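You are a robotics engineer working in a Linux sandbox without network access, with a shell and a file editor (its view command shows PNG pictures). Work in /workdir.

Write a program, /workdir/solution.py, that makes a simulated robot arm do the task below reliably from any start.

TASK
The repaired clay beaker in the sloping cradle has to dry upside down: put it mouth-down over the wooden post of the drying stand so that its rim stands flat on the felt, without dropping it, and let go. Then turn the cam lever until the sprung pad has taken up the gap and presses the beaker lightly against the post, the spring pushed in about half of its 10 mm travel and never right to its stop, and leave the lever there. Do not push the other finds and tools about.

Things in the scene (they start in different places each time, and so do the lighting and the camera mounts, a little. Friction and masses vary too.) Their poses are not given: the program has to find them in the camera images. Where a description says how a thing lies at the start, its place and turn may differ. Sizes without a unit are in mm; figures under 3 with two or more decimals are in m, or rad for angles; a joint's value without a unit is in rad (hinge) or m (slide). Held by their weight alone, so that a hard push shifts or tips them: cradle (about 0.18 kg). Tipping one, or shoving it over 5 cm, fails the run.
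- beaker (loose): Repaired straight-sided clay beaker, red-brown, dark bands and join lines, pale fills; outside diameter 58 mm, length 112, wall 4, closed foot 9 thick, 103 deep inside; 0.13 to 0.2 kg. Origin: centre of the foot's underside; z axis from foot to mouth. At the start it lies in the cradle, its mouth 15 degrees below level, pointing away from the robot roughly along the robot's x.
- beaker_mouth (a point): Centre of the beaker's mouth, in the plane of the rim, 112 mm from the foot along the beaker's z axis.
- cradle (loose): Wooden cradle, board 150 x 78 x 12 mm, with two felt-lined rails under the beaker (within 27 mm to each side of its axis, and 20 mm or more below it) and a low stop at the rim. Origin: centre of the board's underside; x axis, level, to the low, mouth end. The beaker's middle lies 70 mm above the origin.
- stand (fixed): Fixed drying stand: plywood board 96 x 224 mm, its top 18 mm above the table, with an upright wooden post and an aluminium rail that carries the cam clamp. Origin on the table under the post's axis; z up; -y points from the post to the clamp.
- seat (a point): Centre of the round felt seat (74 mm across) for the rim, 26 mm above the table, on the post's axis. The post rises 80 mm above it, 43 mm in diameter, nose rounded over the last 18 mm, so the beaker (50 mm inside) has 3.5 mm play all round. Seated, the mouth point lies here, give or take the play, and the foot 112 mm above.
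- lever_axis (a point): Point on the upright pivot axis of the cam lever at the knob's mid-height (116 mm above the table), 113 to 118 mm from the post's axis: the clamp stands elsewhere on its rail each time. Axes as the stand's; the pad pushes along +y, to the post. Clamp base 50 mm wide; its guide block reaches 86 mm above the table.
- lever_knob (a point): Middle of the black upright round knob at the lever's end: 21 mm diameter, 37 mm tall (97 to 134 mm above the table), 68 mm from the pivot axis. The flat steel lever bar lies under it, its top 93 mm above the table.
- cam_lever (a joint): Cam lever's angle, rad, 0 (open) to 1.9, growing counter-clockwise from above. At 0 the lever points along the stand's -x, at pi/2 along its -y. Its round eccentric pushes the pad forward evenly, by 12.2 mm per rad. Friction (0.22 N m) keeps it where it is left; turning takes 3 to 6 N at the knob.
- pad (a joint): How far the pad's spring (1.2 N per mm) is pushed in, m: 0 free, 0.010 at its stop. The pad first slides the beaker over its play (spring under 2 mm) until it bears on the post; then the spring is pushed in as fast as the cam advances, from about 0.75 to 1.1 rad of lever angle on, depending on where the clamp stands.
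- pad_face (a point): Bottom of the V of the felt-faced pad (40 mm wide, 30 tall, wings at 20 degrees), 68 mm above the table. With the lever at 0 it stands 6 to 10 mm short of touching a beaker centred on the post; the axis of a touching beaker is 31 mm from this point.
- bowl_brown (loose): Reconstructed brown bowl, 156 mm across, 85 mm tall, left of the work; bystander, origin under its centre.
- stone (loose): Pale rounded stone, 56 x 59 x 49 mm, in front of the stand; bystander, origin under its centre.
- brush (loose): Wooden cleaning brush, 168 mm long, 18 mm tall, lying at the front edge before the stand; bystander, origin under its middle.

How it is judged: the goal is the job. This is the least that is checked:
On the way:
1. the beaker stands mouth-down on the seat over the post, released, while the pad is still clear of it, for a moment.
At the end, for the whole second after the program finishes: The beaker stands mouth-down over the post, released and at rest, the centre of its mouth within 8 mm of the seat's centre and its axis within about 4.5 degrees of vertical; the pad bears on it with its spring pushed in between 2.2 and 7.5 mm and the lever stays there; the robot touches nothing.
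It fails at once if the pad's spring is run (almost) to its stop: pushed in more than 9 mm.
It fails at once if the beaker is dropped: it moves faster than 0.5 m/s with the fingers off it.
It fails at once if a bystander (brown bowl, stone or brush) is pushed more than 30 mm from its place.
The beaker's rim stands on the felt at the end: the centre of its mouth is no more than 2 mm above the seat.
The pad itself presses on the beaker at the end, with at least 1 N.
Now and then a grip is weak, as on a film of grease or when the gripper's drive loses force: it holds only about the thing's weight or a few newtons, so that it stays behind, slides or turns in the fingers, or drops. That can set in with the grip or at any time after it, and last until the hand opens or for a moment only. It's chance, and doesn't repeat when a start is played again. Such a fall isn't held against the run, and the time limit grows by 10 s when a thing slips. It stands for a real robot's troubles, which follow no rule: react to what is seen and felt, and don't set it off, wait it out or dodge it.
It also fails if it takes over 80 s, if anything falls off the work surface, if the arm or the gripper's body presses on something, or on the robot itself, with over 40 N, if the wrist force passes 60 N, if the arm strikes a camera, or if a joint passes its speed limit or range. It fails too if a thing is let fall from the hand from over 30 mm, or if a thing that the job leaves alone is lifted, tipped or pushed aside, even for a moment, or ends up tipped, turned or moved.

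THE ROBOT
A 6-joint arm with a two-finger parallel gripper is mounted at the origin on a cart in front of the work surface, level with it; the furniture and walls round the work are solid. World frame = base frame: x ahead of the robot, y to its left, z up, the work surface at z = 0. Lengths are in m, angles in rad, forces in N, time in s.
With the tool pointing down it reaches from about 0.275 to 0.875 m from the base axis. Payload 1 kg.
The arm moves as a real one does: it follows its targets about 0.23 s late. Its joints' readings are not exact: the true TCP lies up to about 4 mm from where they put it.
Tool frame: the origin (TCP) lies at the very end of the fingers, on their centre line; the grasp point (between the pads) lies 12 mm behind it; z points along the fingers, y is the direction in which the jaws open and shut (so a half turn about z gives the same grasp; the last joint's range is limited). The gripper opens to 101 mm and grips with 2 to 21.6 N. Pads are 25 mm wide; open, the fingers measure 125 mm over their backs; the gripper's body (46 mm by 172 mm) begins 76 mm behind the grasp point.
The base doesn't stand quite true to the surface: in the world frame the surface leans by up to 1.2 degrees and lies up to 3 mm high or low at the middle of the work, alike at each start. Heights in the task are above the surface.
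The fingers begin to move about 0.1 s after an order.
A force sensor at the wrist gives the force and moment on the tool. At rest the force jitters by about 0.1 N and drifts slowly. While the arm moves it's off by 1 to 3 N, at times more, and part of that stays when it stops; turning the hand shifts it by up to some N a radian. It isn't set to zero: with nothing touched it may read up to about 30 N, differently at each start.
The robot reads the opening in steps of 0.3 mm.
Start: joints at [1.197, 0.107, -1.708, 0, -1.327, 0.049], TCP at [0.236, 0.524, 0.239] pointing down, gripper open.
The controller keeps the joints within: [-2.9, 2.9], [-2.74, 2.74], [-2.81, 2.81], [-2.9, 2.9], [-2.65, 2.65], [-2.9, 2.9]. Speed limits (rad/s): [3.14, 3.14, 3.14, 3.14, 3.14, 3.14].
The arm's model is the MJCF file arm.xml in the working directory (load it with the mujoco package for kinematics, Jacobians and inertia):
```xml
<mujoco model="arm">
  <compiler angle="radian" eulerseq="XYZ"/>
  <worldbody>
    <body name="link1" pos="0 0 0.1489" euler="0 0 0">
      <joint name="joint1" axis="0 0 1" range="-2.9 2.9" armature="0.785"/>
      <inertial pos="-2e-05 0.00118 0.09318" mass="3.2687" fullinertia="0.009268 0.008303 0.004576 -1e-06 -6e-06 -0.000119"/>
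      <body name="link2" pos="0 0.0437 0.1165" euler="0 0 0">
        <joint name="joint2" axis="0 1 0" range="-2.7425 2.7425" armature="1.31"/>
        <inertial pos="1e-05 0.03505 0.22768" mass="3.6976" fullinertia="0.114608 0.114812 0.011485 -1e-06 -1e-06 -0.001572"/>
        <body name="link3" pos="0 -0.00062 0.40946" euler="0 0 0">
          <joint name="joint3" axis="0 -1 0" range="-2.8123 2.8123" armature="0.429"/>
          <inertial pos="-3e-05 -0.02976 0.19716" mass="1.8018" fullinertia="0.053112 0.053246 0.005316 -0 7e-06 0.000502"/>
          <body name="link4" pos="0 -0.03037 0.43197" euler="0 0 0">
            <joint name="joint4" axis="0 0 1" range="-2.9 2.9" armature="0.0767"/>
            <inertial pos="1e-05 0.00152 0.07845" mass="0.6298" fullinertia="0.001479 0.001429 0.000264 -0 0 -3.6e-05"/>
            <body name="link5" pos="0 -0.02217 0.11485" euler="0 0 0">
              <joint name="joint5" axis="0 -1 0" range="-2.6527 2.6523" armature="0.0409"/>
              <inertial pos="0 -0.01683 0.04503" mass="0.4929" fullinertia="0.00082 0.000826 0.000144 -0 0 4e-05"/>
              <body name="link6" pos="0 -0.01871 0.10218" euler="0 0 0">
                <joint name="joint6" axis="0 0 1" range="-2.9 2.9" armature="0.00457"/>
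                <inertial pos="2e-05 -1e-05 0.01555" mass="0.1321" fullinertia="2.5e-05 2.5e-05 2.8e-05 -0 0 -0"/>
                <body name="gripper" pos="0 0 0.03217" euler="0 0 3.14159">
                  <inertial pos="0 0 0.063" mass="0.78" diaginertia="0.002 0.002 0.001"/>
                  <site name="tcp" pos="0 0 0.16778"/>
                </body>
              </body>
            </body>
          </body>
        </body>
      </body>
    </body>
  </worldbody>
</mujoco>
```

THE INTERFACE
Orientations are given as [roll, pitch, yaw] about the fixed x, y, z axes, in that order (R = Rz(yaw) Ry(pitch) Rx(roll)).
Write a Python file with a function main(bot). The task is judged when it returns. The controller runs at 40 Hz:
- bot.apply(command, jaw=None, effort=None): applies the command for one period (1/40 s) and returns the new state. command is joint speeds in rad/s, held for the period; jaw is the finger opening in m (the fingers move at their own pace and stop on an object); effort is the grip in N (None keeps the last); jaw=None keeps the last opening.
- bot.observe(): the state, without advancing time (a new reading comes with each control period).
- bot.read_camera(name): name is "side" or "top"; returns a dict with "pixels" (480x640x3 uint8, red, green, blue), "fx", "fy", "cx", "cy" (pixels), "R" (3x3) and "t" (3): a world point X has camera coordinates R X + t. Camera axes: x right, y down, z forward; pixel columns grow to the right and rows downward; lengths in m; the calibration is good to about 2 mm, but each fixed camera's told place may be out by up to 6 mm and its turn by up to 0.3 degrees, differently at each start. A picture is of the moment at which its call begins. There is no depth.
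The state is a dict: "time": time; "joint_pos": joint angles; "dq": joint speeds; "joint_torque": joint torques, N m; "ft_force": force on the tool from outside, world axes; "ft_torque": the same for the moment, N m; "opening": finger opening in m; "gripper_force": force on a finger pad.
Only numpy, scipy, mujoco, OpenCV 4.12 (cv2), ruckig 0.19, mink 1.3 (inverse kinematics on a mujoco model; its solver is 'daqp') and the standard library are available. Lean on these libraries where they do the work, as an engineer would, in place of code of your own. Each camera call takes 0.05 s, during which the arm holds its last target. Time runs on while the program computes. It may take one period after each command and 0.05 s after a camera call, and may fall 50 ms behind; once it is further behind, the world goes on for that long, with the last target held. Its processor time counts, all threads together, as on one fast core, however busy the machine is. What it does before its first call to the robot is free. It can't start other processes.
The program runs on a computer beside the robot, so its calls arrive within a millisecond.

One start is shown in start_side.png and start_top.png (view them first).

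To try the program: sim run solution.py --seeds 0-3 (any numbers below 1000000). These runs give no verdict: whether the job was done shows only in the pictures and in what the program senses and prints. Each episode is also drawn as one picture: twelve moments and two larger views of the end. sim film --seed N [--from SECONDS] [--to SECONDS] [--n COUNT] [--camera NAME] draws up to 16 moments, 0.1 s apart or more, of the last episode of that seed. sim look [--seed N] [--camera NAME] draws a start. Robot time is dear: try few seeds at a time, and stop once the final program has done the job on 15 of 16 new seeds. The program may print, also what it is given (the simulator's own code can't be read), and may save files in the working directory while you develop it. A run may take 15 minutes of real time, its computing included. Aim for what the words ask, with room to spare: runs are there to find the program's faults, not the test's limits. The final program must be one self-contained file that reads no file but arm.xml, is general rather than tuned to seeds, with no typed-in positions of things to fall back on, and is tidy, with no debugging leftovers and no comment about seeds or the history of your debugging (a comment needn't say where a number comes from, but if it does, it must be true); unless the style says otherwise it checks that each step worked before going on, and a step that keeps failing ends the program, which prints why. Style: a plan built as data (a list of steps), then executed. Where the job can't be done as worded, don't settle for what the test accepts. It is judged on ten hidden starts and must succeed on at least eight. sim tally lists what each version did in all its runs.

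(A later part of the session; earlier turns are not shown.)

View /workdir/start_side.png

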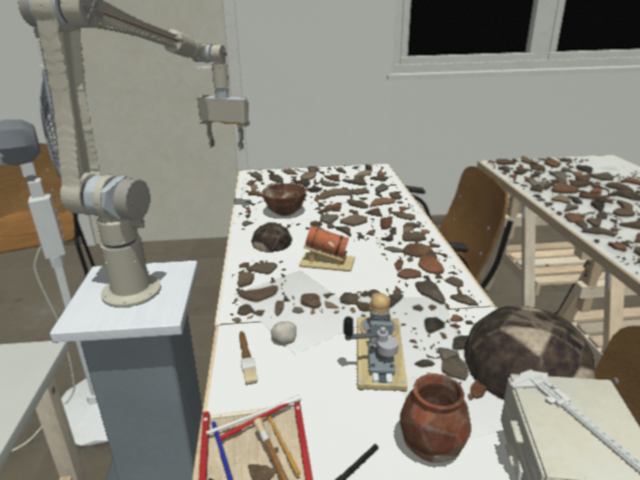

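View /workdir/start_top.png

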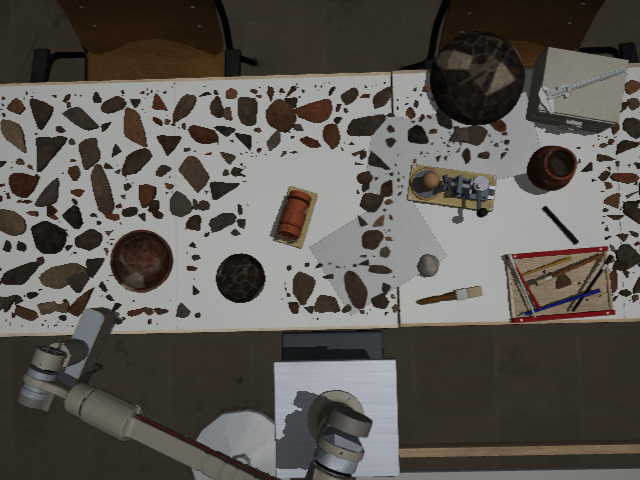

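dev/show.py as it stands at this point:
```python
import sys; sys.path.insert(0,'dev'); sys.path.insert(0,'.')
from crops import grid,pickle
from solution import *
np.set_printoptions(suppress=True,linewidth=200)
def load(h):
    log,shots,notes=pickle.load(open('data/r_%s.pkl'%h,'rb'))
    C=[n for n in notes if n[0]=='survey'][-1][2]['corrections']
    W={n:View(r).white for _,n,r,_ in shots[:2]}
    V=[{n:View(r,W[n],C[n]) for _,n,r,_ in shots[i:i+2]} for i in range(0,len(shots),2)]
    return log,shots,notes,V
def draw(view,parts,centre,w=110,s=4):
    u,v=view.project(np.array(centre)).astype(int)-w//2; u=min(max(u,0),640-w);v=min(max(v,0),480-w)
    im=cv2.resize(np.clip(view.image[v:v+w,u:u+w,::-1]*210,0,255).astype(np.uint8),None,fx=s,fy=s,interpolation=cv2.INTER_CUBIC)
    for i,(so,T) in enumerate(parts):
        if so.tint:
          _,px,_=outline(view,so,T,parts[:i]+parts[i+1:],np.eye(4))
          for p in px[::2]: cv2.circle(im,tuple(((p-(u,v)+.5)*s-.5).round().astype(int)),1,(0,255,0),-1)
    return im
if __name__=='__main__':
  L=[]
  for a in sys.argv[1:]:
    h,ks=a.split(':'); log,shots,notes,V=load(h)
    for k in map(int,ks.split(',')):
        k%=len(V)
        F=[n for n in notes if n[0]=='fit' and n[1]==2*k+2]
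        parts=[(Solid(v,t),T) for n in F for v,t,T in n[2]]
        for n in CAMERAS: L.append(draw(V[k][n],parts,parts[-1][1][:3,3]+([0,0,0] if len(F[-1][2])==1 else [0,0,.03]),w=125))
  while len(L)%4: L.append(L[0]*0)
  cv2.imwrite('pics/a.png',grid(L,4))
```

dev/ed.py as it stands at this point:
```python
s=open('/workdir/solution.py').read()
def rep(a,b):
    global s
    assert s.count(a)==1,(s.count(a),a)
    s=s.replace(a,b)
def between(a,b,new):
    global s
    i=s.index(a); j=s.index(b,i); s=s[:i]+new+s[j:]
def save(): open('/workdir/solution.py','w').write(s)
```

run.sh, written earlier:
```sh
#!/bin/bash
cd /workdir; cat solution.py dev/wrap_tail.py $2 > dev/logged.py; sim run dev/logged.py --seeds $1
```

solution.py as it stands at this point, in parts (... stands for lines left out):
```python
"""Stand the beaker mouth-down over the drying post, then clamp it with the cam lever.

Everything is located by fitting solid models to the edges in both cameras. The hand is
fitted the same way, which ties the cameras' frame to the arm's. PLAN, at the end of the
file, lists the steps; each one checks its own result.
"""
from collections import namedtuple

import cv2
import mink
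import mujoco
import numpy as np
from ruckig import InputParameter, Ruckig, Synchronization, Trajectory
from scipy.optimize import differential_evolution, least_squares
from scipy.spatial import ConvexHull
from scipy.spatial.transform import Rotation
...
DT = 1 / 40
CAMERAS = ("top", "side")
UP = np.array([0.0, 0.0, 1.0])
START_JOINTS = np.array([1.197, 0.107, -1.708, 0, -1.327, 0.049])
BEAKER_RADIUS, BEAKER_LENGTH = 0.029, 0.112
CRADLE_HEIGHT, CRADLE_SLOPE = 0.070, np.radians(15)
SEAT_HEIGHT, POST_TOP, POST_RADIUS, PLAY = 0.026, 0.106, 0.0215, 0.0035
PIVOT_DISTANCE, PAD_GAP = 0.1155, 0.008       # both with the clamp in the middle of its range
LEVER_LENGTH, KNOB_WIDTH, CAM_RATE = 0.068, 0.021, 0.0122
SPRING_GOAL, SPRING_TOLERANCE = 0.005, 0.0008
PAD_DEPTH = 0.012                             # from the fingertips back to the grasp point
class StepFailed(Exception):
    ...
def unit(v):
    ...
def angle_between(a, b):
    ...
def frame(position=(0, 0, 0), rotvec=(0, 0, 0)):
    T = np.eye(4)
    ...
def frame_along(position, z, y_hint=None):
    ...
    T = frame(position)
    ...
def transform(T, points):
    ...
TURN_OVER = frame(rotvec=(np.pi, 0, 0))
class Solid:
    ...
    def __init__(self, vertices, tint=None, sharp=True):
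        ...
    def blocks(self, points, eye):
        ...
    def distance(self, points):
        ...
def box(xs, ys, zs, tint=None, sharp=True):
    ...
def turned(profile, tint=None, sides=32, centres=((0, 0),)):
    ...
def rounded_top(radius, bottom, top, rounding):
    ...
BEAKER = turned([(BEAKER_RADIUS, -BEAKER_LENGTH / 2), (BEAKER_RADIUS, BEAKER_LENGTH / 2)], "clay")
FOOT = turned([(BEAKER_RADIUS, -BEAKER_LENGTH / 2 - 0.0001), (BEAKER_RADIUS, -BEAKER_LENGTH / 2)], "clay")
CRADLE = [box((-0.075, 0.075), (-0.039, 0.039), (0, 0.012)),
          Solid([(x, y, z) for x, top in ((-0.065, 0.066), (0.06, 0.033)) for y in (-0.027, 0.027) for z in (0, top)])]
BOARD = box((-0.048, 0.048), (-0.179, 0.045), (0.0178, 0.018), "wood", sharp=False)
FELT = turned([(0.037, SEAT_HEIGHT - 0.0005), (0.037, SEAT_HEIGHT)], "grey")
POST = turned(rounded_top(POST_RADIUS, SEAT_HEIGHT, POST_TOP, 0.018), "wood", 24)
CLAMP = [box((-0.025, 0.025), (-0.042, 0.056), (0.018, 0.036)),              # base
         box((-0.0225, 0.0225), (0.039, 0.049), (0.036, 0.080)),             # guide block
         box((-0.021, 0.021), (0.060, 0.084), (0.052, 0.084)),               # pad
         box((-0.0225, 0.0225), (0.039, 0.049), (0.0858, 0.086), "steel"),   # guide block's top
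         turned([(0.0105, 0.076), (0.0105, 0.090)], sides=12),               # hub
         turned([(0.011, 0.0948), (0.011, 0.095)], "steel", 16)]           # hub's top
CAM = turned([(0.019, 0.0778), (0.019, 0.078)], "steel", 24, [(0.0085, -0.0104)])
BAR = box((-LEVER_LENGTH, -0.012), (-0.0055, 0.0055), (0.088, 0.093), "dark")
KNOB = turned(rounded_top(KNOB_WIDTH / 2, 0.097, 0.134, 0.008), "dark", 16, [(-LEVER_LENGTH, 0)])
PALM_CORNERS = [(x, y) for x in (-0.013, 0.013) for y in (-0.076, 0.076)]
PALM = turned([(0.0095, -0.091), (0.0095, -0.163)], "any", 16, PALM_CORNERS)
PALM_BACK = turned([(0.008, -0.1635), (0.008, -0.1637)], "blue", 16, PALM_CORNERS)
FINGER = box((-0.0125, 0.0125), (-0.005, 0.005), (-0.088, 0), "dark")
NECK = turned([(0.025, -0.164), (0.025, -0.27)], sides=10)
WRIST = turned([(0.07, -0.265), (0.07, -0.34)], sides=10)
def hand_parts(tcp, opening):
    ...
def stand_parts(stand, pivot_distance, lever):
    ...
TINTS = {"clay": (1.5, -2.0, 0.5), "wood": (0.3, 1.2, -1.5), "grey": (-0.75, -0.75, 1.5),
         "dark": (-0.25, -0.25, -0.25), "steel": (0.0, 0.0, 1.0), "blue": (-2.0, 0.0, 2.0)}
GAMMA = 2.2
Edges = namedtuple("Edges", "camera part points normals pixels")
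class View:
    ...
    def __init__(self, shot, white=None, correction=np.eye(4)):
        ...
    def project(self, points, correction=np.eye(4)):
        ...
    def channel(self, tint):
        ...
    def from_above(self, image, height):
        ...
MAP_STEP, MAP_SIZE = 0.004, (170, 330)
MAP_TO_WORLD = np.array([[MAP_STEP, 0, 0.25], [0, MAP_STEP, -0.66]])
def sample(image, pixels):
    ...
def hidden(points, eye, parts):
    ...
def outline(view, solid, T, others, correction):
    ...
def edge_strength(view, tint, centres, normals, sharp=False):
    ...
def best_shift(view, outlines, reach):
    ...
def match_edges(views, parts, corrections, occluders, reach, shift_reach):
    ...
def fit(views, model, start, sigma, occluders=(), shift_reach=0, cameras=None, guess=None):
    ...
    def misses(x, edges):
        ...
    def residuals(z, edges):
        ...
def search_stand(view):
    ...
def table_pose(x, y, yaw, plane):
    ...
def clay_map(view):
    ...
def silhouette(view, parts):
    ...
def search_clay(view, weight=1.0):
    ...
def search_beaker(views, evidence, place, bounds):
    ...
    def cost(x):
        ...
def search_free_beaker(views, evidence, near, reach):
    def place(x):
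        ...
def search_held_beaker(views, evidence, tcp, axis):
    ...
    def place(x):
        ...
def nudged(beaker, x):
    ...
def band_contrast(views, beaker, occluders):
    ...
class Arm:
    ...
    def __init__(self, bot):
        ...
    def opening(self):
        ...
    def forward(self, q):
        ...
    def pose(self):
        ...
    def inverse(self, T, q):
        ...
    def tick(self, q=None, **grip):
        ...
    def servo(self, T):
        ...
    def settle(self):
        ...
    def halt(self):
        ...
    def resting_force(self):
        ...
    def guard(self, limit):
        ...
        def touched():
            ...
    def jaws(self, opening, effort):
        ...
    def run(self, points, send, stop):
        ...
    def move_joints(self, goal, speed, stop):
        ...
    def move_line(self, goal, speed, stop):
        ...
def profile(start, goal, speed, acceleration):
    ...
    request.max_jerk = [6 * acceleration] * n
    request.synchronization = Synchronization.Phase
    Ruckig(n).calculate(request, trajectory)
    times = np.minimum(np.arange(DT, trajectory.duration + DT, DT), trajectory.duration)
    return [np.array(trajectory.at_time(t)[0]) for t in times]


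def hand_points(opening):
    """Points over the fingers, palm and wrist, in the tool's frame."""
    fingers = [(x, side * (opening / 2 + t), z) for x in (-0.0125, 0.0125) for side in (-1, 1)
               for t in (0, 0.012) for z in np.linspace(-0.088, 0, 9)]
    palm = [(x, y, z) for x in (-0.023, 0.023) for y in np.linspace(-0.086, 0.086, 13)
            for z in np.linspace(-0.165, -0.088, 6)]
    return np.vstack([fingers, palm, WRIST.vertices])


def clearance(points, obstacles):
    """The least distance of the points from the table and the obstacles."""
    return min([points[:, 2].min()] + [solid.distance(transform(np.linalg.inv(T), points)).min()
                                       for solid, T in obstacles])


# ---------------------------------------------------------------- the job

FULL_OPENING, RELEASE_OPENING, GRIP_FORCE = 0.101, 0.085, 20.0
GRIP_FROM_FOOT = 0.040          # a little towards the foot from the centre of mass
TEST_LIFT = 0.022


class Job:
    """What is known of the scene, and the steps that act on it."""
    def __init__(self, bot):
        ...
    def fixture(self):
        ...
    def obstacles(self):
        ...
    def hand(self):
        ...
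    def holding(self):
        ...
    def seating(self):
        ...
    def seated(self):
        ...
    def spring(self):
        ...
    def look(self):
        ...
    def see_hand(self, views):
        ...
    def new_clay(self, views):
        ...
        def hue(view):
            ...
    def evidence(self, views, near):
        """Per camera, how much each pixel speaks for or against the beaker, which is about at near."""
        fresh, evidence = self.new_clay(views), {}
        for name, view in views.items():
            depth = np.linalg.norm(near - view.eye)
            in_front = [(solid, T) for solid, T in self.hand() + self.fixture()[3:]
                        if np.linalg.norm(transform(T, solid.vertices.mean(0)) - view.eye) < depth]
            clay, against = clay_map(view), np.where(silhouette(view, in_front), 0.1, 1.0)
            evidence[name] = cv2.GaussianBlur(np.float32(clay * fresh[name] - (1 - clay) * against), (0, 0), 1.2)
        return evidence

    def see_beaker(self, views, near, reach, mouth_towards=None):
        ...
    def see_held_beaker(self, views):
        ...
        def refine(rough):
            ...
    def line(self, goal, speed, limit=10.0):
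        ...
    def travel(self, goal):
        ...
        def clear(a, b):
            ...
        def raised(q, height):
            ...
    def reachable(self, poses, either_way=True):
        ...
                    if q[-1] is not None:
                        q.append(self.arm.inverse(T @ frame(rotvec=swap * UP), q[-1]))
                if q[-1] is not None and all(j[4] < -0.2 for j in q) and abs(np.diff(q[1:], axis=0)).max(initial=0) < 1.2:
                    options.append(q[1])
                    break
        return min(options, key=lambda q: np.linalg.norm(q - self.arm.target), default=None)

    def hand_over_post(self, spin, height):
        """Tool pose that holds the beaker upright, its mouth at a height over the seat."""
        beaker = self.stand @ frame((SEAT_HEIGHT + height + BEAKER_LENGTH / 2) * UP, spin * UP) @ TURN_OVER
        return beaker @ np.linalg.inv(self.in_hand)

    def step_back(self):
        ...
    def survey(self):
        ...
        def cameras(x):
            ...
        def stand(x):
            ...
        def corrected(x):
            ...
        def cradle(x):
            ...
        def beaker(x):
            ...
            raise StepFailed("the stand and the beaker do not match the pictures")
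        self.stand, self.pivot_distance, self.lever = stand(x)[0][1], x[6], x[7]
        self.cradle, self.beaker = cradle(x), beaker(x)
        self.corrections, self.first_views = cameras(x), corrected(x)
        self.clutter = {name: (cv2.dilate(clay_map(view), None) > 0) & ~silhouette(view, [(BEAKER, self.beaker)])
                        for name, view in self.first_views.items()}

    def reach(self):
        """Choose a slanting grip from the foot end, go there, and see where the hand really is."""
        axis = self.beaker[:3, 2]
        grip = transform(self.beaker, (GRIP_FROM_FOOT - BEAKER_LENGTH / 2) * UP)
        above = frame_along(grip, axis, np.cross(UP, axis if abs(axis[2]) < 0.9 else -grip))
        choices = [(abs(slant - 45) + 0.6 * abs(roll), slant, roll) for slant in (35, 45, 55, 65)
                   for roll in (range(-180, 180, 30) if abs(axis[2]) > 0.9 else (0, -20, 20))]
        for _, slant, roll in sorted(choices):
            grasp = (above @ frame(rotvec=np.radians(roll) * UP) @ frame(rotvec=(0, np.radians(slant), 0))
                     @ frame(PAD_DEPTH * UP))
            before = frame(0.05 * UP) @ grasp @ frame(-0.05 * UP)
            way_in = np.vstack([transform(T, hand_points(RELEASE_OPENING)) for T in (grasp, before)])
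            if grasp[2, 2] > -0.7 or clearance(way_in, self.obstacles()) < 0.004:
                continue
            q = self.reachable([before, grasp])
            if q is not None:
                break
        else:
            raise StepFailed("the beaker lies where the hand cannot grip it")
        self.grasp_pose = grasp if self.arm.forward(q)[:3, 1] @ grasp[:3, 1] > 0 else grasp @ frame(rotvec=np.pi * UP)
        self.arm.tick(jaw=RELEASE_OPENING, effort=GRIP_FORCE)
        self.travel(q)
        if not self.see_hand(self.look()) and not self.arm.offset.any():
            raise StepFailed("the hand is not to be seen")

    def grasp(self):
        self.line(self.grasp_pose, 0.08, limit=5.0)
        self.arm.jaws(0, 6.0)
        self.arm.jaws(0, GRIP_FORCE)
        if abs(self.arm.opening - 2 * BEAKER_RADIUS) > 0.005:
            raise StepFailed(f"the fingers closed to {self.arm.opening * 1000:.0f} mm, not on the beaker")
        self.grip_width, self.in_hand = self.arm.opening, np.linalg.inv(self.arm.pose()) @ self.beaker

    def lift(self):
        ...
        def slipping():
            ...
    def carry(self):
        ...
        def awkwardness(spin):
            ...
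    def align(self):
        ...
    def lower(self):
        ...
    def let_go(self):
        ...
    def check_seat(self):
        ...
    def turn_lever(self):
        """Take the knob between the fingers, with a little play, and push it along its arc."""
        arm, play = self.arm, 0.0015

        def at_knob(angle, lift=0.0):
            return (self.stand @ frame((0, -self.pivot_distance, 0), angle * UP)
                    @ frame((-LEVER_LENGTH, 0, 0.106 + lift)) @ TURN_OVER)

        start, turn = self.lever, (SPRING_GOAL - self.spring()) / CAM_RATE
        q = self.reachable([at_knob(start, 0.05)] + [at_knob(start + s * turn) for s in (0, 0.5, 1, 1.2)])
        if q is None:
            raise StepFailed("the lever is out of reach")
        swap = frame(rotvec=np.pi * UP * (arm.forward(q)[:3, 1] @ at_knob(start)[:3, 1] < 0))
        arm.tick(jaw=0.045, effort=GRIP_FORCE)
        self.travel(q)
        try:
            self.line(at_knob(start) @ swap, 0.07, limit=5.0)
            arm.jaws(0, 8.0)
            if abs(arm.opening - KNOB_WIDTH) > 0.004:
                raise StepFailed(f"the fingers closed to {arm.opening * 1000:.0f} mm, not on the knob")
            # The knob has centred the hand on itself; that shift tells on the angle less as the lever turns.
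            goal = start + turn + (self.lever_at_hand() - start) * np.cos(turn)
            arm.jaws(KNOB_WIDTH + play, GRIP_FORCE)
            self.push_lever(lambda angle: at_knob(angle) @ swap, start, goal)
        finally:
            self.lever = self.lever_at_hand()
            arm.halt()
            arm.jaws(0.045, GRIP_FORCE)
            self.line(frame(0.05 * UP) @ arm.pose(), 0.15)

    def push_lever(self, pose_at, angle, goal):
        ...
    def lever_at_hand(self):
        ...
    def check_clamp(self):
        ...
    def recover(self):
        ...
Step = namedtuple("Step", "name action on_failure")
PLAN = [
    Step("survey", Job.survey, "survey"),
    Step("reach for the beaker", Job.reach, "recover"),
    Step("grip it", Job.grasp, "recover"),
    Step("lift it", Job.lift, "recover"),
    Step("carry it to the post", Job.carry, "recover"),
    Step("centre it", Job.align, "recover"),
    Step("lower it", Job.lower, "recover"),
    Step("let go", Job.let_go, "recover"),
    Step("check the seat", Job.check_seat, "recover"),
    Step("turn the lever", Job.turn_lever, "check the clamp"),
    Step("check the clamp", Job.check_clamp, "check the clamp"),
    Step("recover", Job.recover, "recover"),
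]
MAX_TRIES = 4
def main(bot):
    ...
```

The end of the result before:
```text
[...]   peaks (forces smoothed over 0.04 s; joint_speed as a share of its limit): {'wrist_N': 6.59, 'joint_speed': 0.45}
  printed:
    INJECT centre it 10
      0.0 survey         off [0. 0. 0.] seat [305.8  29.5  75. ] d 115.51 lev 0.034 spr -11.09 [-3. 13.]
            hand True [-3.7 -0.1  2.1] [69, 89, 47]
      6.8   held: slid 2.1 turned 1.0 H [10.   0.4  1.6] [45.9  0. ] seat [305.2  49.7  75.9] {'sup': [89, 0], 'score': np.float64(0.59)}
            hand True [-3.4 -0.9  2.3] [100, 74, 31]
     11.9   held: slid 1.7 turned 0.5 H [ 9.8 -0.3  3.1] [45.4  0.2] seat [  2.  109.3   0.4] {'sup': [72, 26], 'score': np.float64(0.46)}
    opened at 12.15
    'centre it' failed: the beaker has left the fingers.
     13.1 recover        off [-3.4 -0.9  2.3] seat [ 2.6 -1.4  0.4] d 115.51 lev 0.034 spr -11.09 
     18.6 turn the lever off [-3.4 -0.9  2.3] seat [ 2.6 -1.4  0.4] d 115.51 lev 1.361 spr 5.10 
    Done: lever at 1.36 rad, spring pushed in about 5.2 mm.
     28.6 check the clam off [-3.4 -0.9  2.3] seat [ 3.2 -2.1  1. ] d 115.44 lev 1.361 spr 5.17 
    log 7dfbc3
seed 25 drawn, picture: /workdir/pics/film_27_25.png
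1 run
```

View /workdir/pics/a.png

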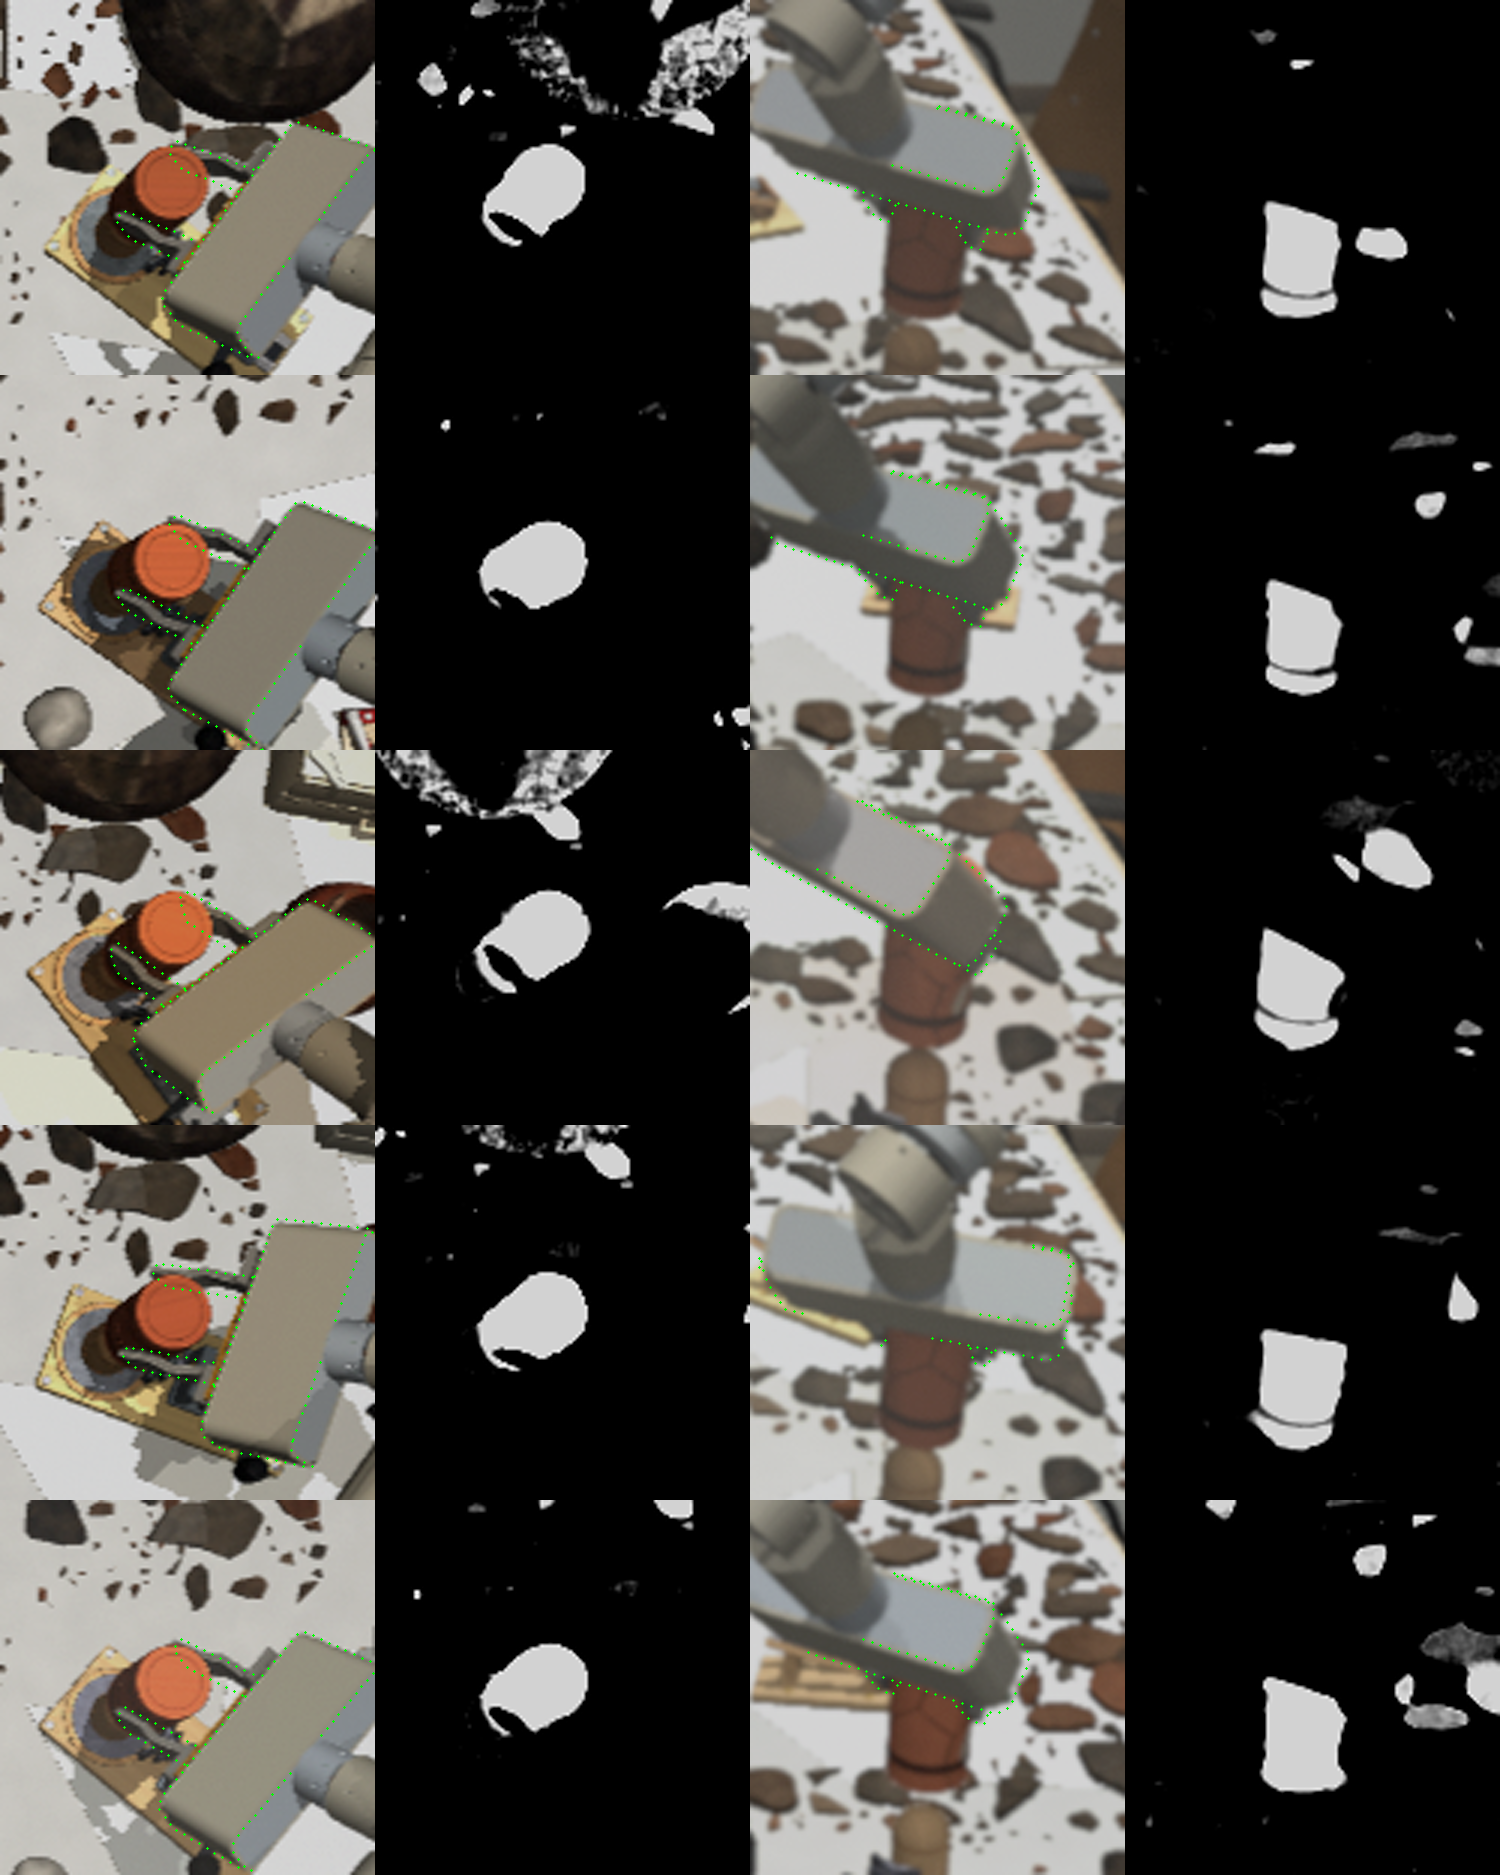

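```bash
cd /workdir; python - <<'E'
import sys; sys.path.insert(0,'dev')
from show import *
L=[]
log,shots,notes,V=load('ac6f15')
F=[n for n in notes if n[0]=='fit']
for k,f in ((0,F[1]),(len(V)-1,F[-2])):
    parts=[(Solid(v,t),T) for v,t,T in f[2]]; print(f[3])
    for n in CAMERAS: L.append(draw(V[k][n],parts,transform(F[1][2][0][2],[0,-.07,.06]),w=100,s=5))
log,shots,notes,V=load('8fcb4e')
f=[n for n in notes if n[0]=='fit'][-1]; B=f[2][0][2]; print(B.round(3),[n for n in notes if n[0]=='recover'][-1][2]['beaker'].round(3))
for n in CAMERAS: L.append(draw(V[-1][n],[(BEAKER,B)],B[:3,3],w=125,s=4))
L+=[L[0]*0]*2
cv2.imwrite('pics/a.png',grid(L,4))
E
```

View /workdir/pics/a.png

```text
[236, 52, 51, 45, 24, 38, 49, 42, 127]
[45, 15, 33, 29, 41]
[[-0.    -0.024 -1.     0.58 ]
 [ 0.001  1.    -0.024  0.202]
 [ 1.    -0.001 -0.     0.03 ]
 [ 0.     0.     0.     1.   ]] [[-0.     0.024  1.     0.58 ]
 [ 0.001 -1.     0.024  0.202]
 [ 1.     0.001  0.     0.03 ]
 [ 0.     0.     0.     1.   ]]
```

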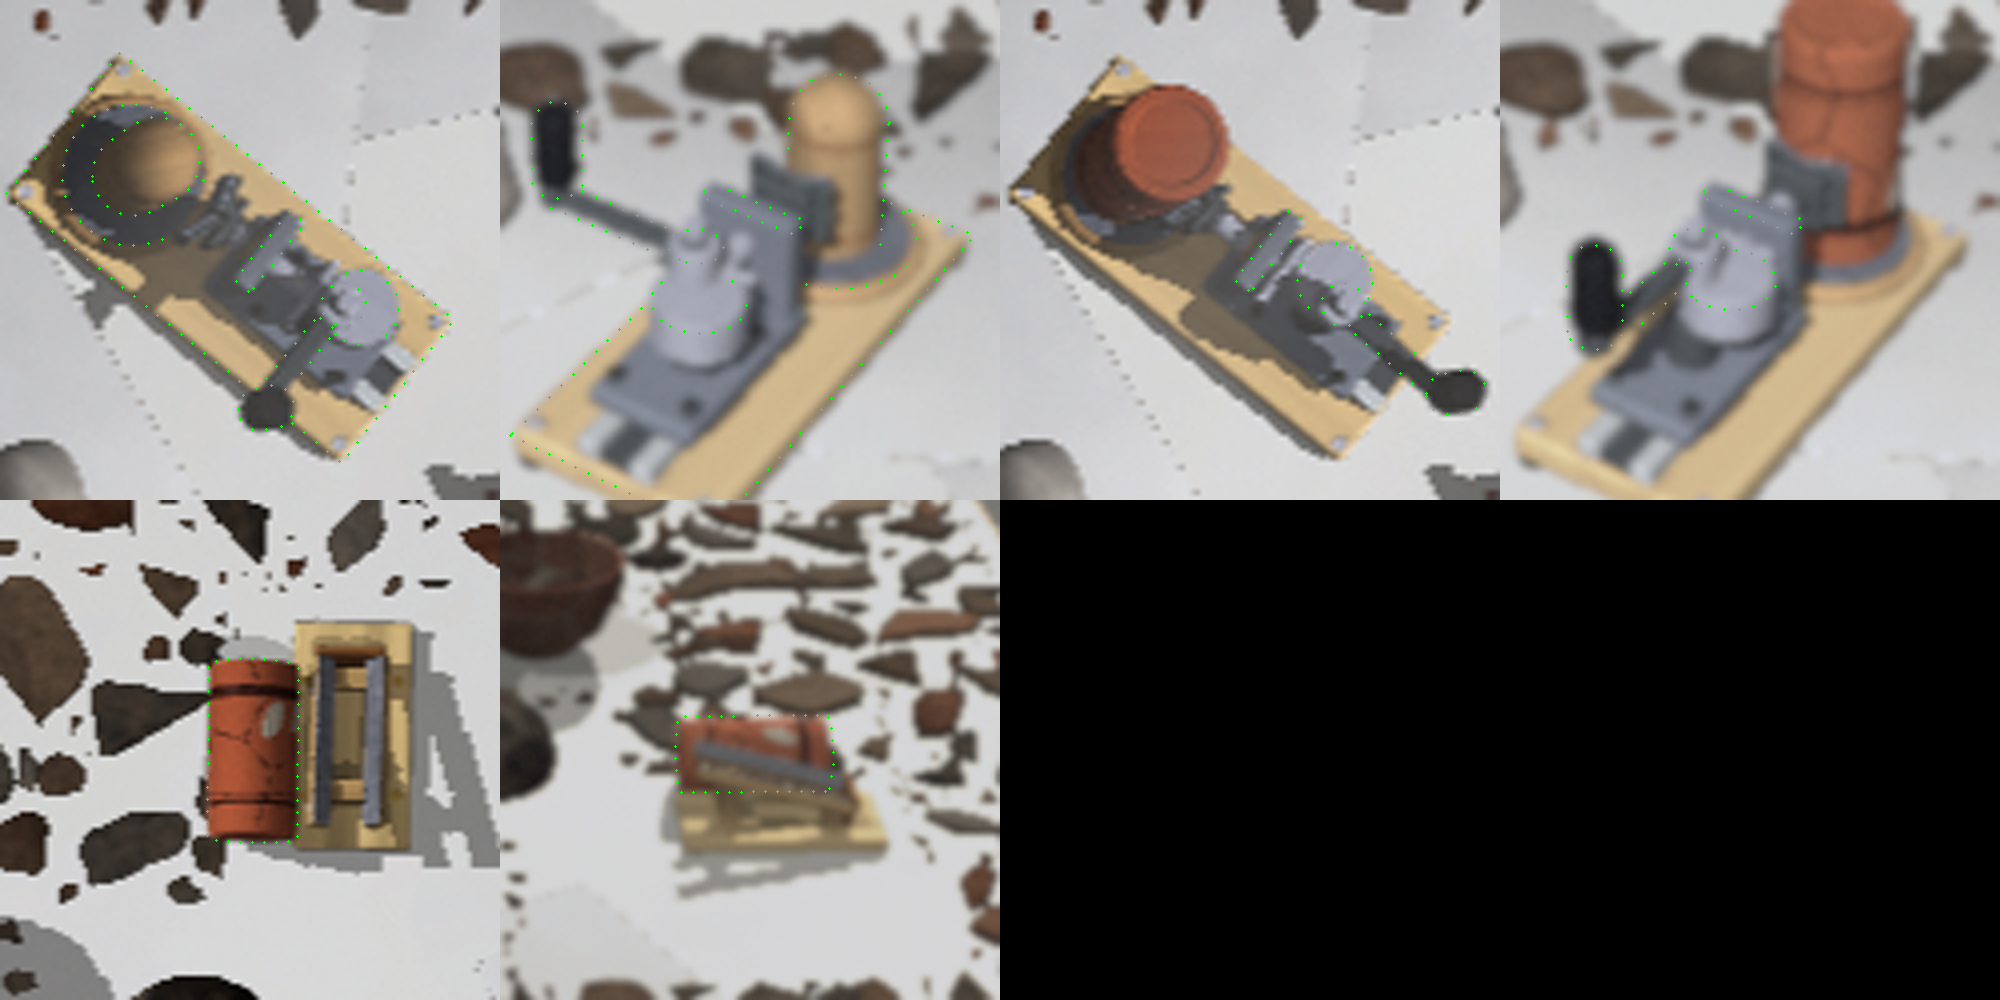

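```bash
cd /workdir/dev; python - <<'E'
from ed import *
between('    def reach(self)','    def grasp(self)','''    def grips(self):
        """Slanting grips from the foot end, the best first: (approach pose, grip pose, opening)."""
        middle, axis = self.beaker[:3, 3], self.beaker[:3, 2]
        upright, obstacles, found = abs(axis[2]) > 0.9, self.obstacles(), []
        level = frame_along(middle, axis, np.cross(UP, -middle if upright else axis))
        rolls = range(-180, 180, 45) if upright else (0, -15, 15, -30, 30)
        for slant, roll, (from_foot, bite, opening) in product((35, 45, 55, 65), rolls, GRIP_STYLES):
            grip = (level @ frame((from_foot - BEAKER_LENGTH / 2) * UP, np.radians(roll) * UP)
                    @ frame(rotvec=(0, np.radians(slant), 0)) @ frame(bite * UP))
            approach = frame(0.05 * UP) @ grip @ frame(-0.05 * UP)
            points = np.vstack([transform(T, hand_points(opening)) for T in (grip, (grip + approach) / 2)])
            if grip[2, 2] > -0.6 or points[:, 2].min() < 0.004:
                continue
            squeeze = max(0.004 - clearance(points, obstacles), 0)      # a lying beaker rolls aside a little
            if squeeze < 0.008:
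                cost = (abs(slant - 45) + (0.1 if upright else 0.6) * abs(roll) + 1e4 * squeeze
                        + 12 * GRIP_STYLES.index((from_foot, bite, opening)))
                found.append((cost, approach, grip, opening))
        return [grip[1:] for grip in sorted(found, key=lambda grip: grip[0])]

    def reach(self):
        """Go to where the best reachable grip begins, and see where the hand really is."""
        for approach, grip, opening in self.grips()[:25]:
            q = self.reachable([approach, grip])
            if q is not None:
                break
        else:
            raise StepFailed("the beaker lies where the hand cannot grip it")
        self.grasp_pose = grip @ self.swap_at(q, grip)
        self.arm.tick(jaw=opening, effort=GRIP_FORCE)
        self.travel(q)
        if not self.see_hand(self.look()) and not self.arm.offset.any():
            raise StepFailed("the hand is not to be seen")

''')
rep('''    def hand_over_post''','''    def swap_at(self, q, pose):
        """The half turn about the fingers, or none, that makes a pose match the joints q."""
        return frame(rotvec=np.pi * UP * (self.arm.forward(q)[:3, 1] @ pose[:3, 1] < 0))

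    def hand_over_post''')
rep('swap = frame(rotvec=np.pi * UP * (arm.forward(q)[:3, 1] @ at_knob(start)[:3, 1] < 0))','swap = self.swap_at(q, at_knob(start))')
between('FULL_OPENING, RELEASE','TEST_LIFT','''WIDE_OPENING, KNOB_OPENING, GRIP_FORCE = 0.085, 0.045, 20.0
# Distance from the foot, fingertips' reach past the axis, and opening. The first holds the beaker
# close to its centre of mass; the others suit a beaker that lies close to something.
GRIP_STYLES = [(0.040, PAD_DEPTH, WIDE_OPENING), (0.040, 0.006, 0.068), (0.055, 0.006, 0.068), (0.028, 0.006, 0.068)]
''')
import ed
ed.s=ed.s.replace('RELEASE_OPENING','WIDE_OPENING').replace('jaw=0.045','jaw=KNOB_OPENING').replace('jaws(0.045','jaws(KNOB_OPENING')
rep('from collections import namedtuple\n','from collections import namedtuple\nfrom functools import lru_cache\nfrom itertools import product\n')
rep('def hand_points','@lru_cache\ndef hand_points')
rep('''    fingers = [(x, side * (opening / 2 + t), z) for x in (-0.0125, 0.0125) for side in (-1, 1)
               for t in (0, 0.012) for z in np.linspace(-0.088, 0, 9)]''','''    fingers = [(x, side * (opening / 2 + t), z) for x in (-0.0125, 0.0125) for side in (-1, 1)
               for z in np.linspace(-0.088, 0, 9) for t in (0, min(0.006 - 0.3 * z, 0.012))]''')
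rep('''            in_front = [(solid, T) for solid, T in self.hand() + self.fixture()[3:]''','''            in_front = [(solid, T) for solid, T in self.hand() + self.fixture()[3:]''')
save()
E
cd ..; sed -i 's/^    step,when=.*/    step,when,dur=CASE/; s/when+14/when+dur/' dev/hook_drop.py
r(){ (cat dev/hook_drop.py; echo "CASE=$2") > dev/h.py; dev/run.sh $1 dev/h.py | grep -v 'hand True'; }
r 23 "('carry it to the post',85,14)"; r 24 "('carry it to the post',105,14)"; r 26 "('carry it to the post',125,14)"; r 27 "('carry it to the post',140,2)"
```

```text
seed 23: ran (28.73 s, 1.48 s of it while the program computed)
  peaks (forces smoothed over 0.04 s; joint_speed as a share of its limit): {'wrist_N': 2.78, 'joint_speed': 0.45}
  printed:
    INJECT carry it to the post 85
      0.0 survey         off [0. 0. 0.] seat [451.   29.5  75. ] d 116.58 lev 0.063 spr -11.82 [ 0. 11.]
      6.6   held: slid 2.4 turned 0.3 H [11.2  0.5 -2.5] [44.6  0. ] seat [450.1  52.4  74.6] {'sup': [76, 2], 'score': np.float64(0.63)}
    opened at 8.725
    'carry it to the post' failed: the beaker has left the fingers.
     12.3 recover        off [-2.7 -4.   3.9] seat [510.3   6.6  90.6] d 116.58 lev 0.063 spr -11.82 
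    'reach for the beaker' failed: the beaker lies where the hand cannot grip it.
     17.7 recover        off [-2.7 -4.   3.9] seat [510.2   6.4  90.6] d 116.58 lev 0.063 spr -11.82 
    'reach for the beaker' failed: the beaker lies where the hand cannot grip it.
     20.9 recover        off [-2.7 -4.   3.9] seat [510.2   6.5  90.6] d 116.58 lev 0.063 spr -11.82 
    'reach for the beaker' failed: the beaker lies where the hand cannot grip it.
     24.2 recover        off [-2.7 -4.   3.9] seat [510.5   6.5  90.6] d 116.58 lev 0.063 spr -11.82 
    Giving up at 'reach for the beaker': the beaker lies where the hand cannot grip it.
    log 8fcb4e
seed 23 drawn, picture: /workdir/pics/film_28_23.png
1 run
seed 24: ran (53.98 s, 1.77 s of it while the program computed)
  peaks (forces smoothed over 0.04 s; joint_speed as a share of its limit): {'wrist_N': 6.49, 'joint_speed': 0.45}
  printed:
    INJECT carry it to the post 105
      0.0 survey         off [0. 0. 0.] seat [354.6  29.5  75. ] d 113.56 lev 0.157 spr -7.65 [-1. 15.]
      6.8   held: slid 0.2 turned 0.1 H [10.7  0.3 -0.3] [44.9 -0. ] seat [353.9  50.7  74.9] {'sup': [79, 4], 'score': np.float64(0.62)}
    opened at 9.425
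    'carry it to the post' failed: the beaker has left the fingers.
     11.8 recover        off [-6.8  0.1  2.1] seat [490.5   3.7  88.5] d 113.56 lev 0.157 spr -7.65 
     23.6   held: slid 0.8 turned 1.8 H [-10.8  -1.    0.3] [-46.7  -0. ] seat [488.9  25.9  90.2] {'sup': [83, 4], 'score': np.float64(0.72)}
     30.9   held: slid 3.9 turned 0.3 H [-7.2 -0.8 -1.3] [-47.   -0.2] seat [  5.2 113.9   0.3] {'sup': [78, 26], 'score': np.float64(0.4)}
     32.2   held: slid 2.6 turned 0.3 H [-9.4 -0.6  0. ] [-46.7  -0.4] seat [ 0.5 86.2  0.3] {'sup': [67, 25], 'score': np.float64(0.38)}
     32.2 lower it       off [-4.  -1.9  1.4] seat [1.  1.1 0.4] d 113.56 lev 0.157 spr -7.65 
     38.5 check the seat off [-4.  -1.9  1.4] seat [ 0.2 -0.5  0.4] d 113.56 lev 0.157 spr -7.65 
     41.5 turn the lever off [-4.  -1.9  1.4] seat [ 0.2 -0.5  0.4] d 113.56 lev 1.207 spr 5.16 
    Done: lever at 1.20 rad, spring pushed in about 5.2 mm.
     50.7 check the clam off [-4.  -1.9  1.4] seat [ 6.6 -1.4  1.5] d 113.45 lev 1.198 spr 5.17 
    log 500d27
seed 24 drawn, picture: /workdir/pics/film_29_24.png
1 run
seed 26: ran (29.79 s, 1.17 s of it while the program computed)
  peaks (forces smoothed over 0.04 s; joint_speed as a share of its limit): {'wrist_N': 6.99, 'joint_speed': 0.45}
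  printed:
    INJECT carry it to the post 125
      0.0 survey         off [0. 0. 0.] seat [323.6  29.5  75. ] d 113.48 lev 0.031 spr -9.10 [-1. 12.]
      6.9   held: slid 0.3 turned 0.2 H [10.5  0.3 -0.7] [45.1  0. ] seat [322.8  51.1  75.1] {'sup': [84, 2], 'score': np.float64(0.65)}
    opened at 9.975
    'centre it' failed: the beaker has left the fingers.
     10.7 recover        off [-4.2 -2.1  1.2] seat [ 3.2 -0.8  0.4] d 113.48 lev 0.031 spr -9.10 
     16.9 turn the lever off [-4.2 -2.1  1.2] seat [ 3.2 -0.8  0.4] d 113.48 lev 1.202 spr 5.18 
    Done: lever at 1.17 rad, spring pushed in about 5.1 mm.
     26.6 check the clam off [-4.2 -2.1  1.2] seat [ 4.4 -0.5  0.6] d 113.27 lev 1.175 spr 5.06 
    log b3bfa3
seed 26 drawn, picture: /workdir/pics/film_30_26.png
1 run
seed 27: ran (53.32 s, 1.74 s of it while the program computed)
  peaks (forces smoothed over 0.04 s; joint_speed as a share of its limit): {'wrist_N': 6.98, 'joint_speed': 0.45}
  printed:
    INJECT carry it to the post 140
      0.0 survey         off [0. 0. 0.] seat [395.5  29.5  75. ] d 113.86 lev 0.054 spr -9.20 [ 1. 11.]
      6.7   held: slid 2.2 turned 0.5 H [10.1 -0.7  1.2] [45.5  0. ] seat [395.8  49.6  75.4] {'sup': [81, 0], 'score': np.float64(0.63)}
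    opened at 10.2667
    'carry it to the post' failed: the beaker has left the fingers.
     12.5 recover        off [-1.   0.8  2.9] seat [252.5   3.6  91.2] d 113.86 lev 0.054 spr -9.20 
     23.9   held: slid 2.0 turned 0.9 H [-10.1   1.    1.9] [-44.1  -0. ] seat [251.   21.9  90.3] {'sup': [86, 8], 'score': np.float64(0.75)}
     30.4   held: slid 3.7 turned 0.7 H [-9.  -0.9 -1.1] [-43.5   0.2] seat [  7.3 113.5   0.7] {'sup': [90, 26], 'score': np.float64(0.46)}
     31.8   held: slid 0.5 turned 0.6 H [-8.8 -0.4 -1.1] [-43.2  -0.4] seat [ 0.4 89.   0.5] {'sup': [73, 39], 'score': np.float64(0.46)}
     31.8 lower it       off [ 0.7 -1.5  1.4] seat [0.9 0.9 0.6] d 113.86 lev 0.054 spr -9.20 
     38.3 check the seat off [ 0.7 -1.5  1.4] seat [ 0.5 -1.3  0.3] d 113.86 lev 0.054 spr -9.20 
     40.5 turn the lever off [ 0.7 -1.5  1.4] seat [ 0.5 -1.3  0.3] d 113.86 lev 1.230 spr 5.15 
    Done: lever at 1.21 rad, spring pushed in about 5.1 mm.
     49.9 check the clam off [ 0.7 -1.5  1.4] seat [ 3.7 -1.3  0.9] d 113.64 lev 1.209 spr 5.12 
    log c92096
seed 27 drawn, picture: /workdir/pics/film_31_27.png
1 run
```

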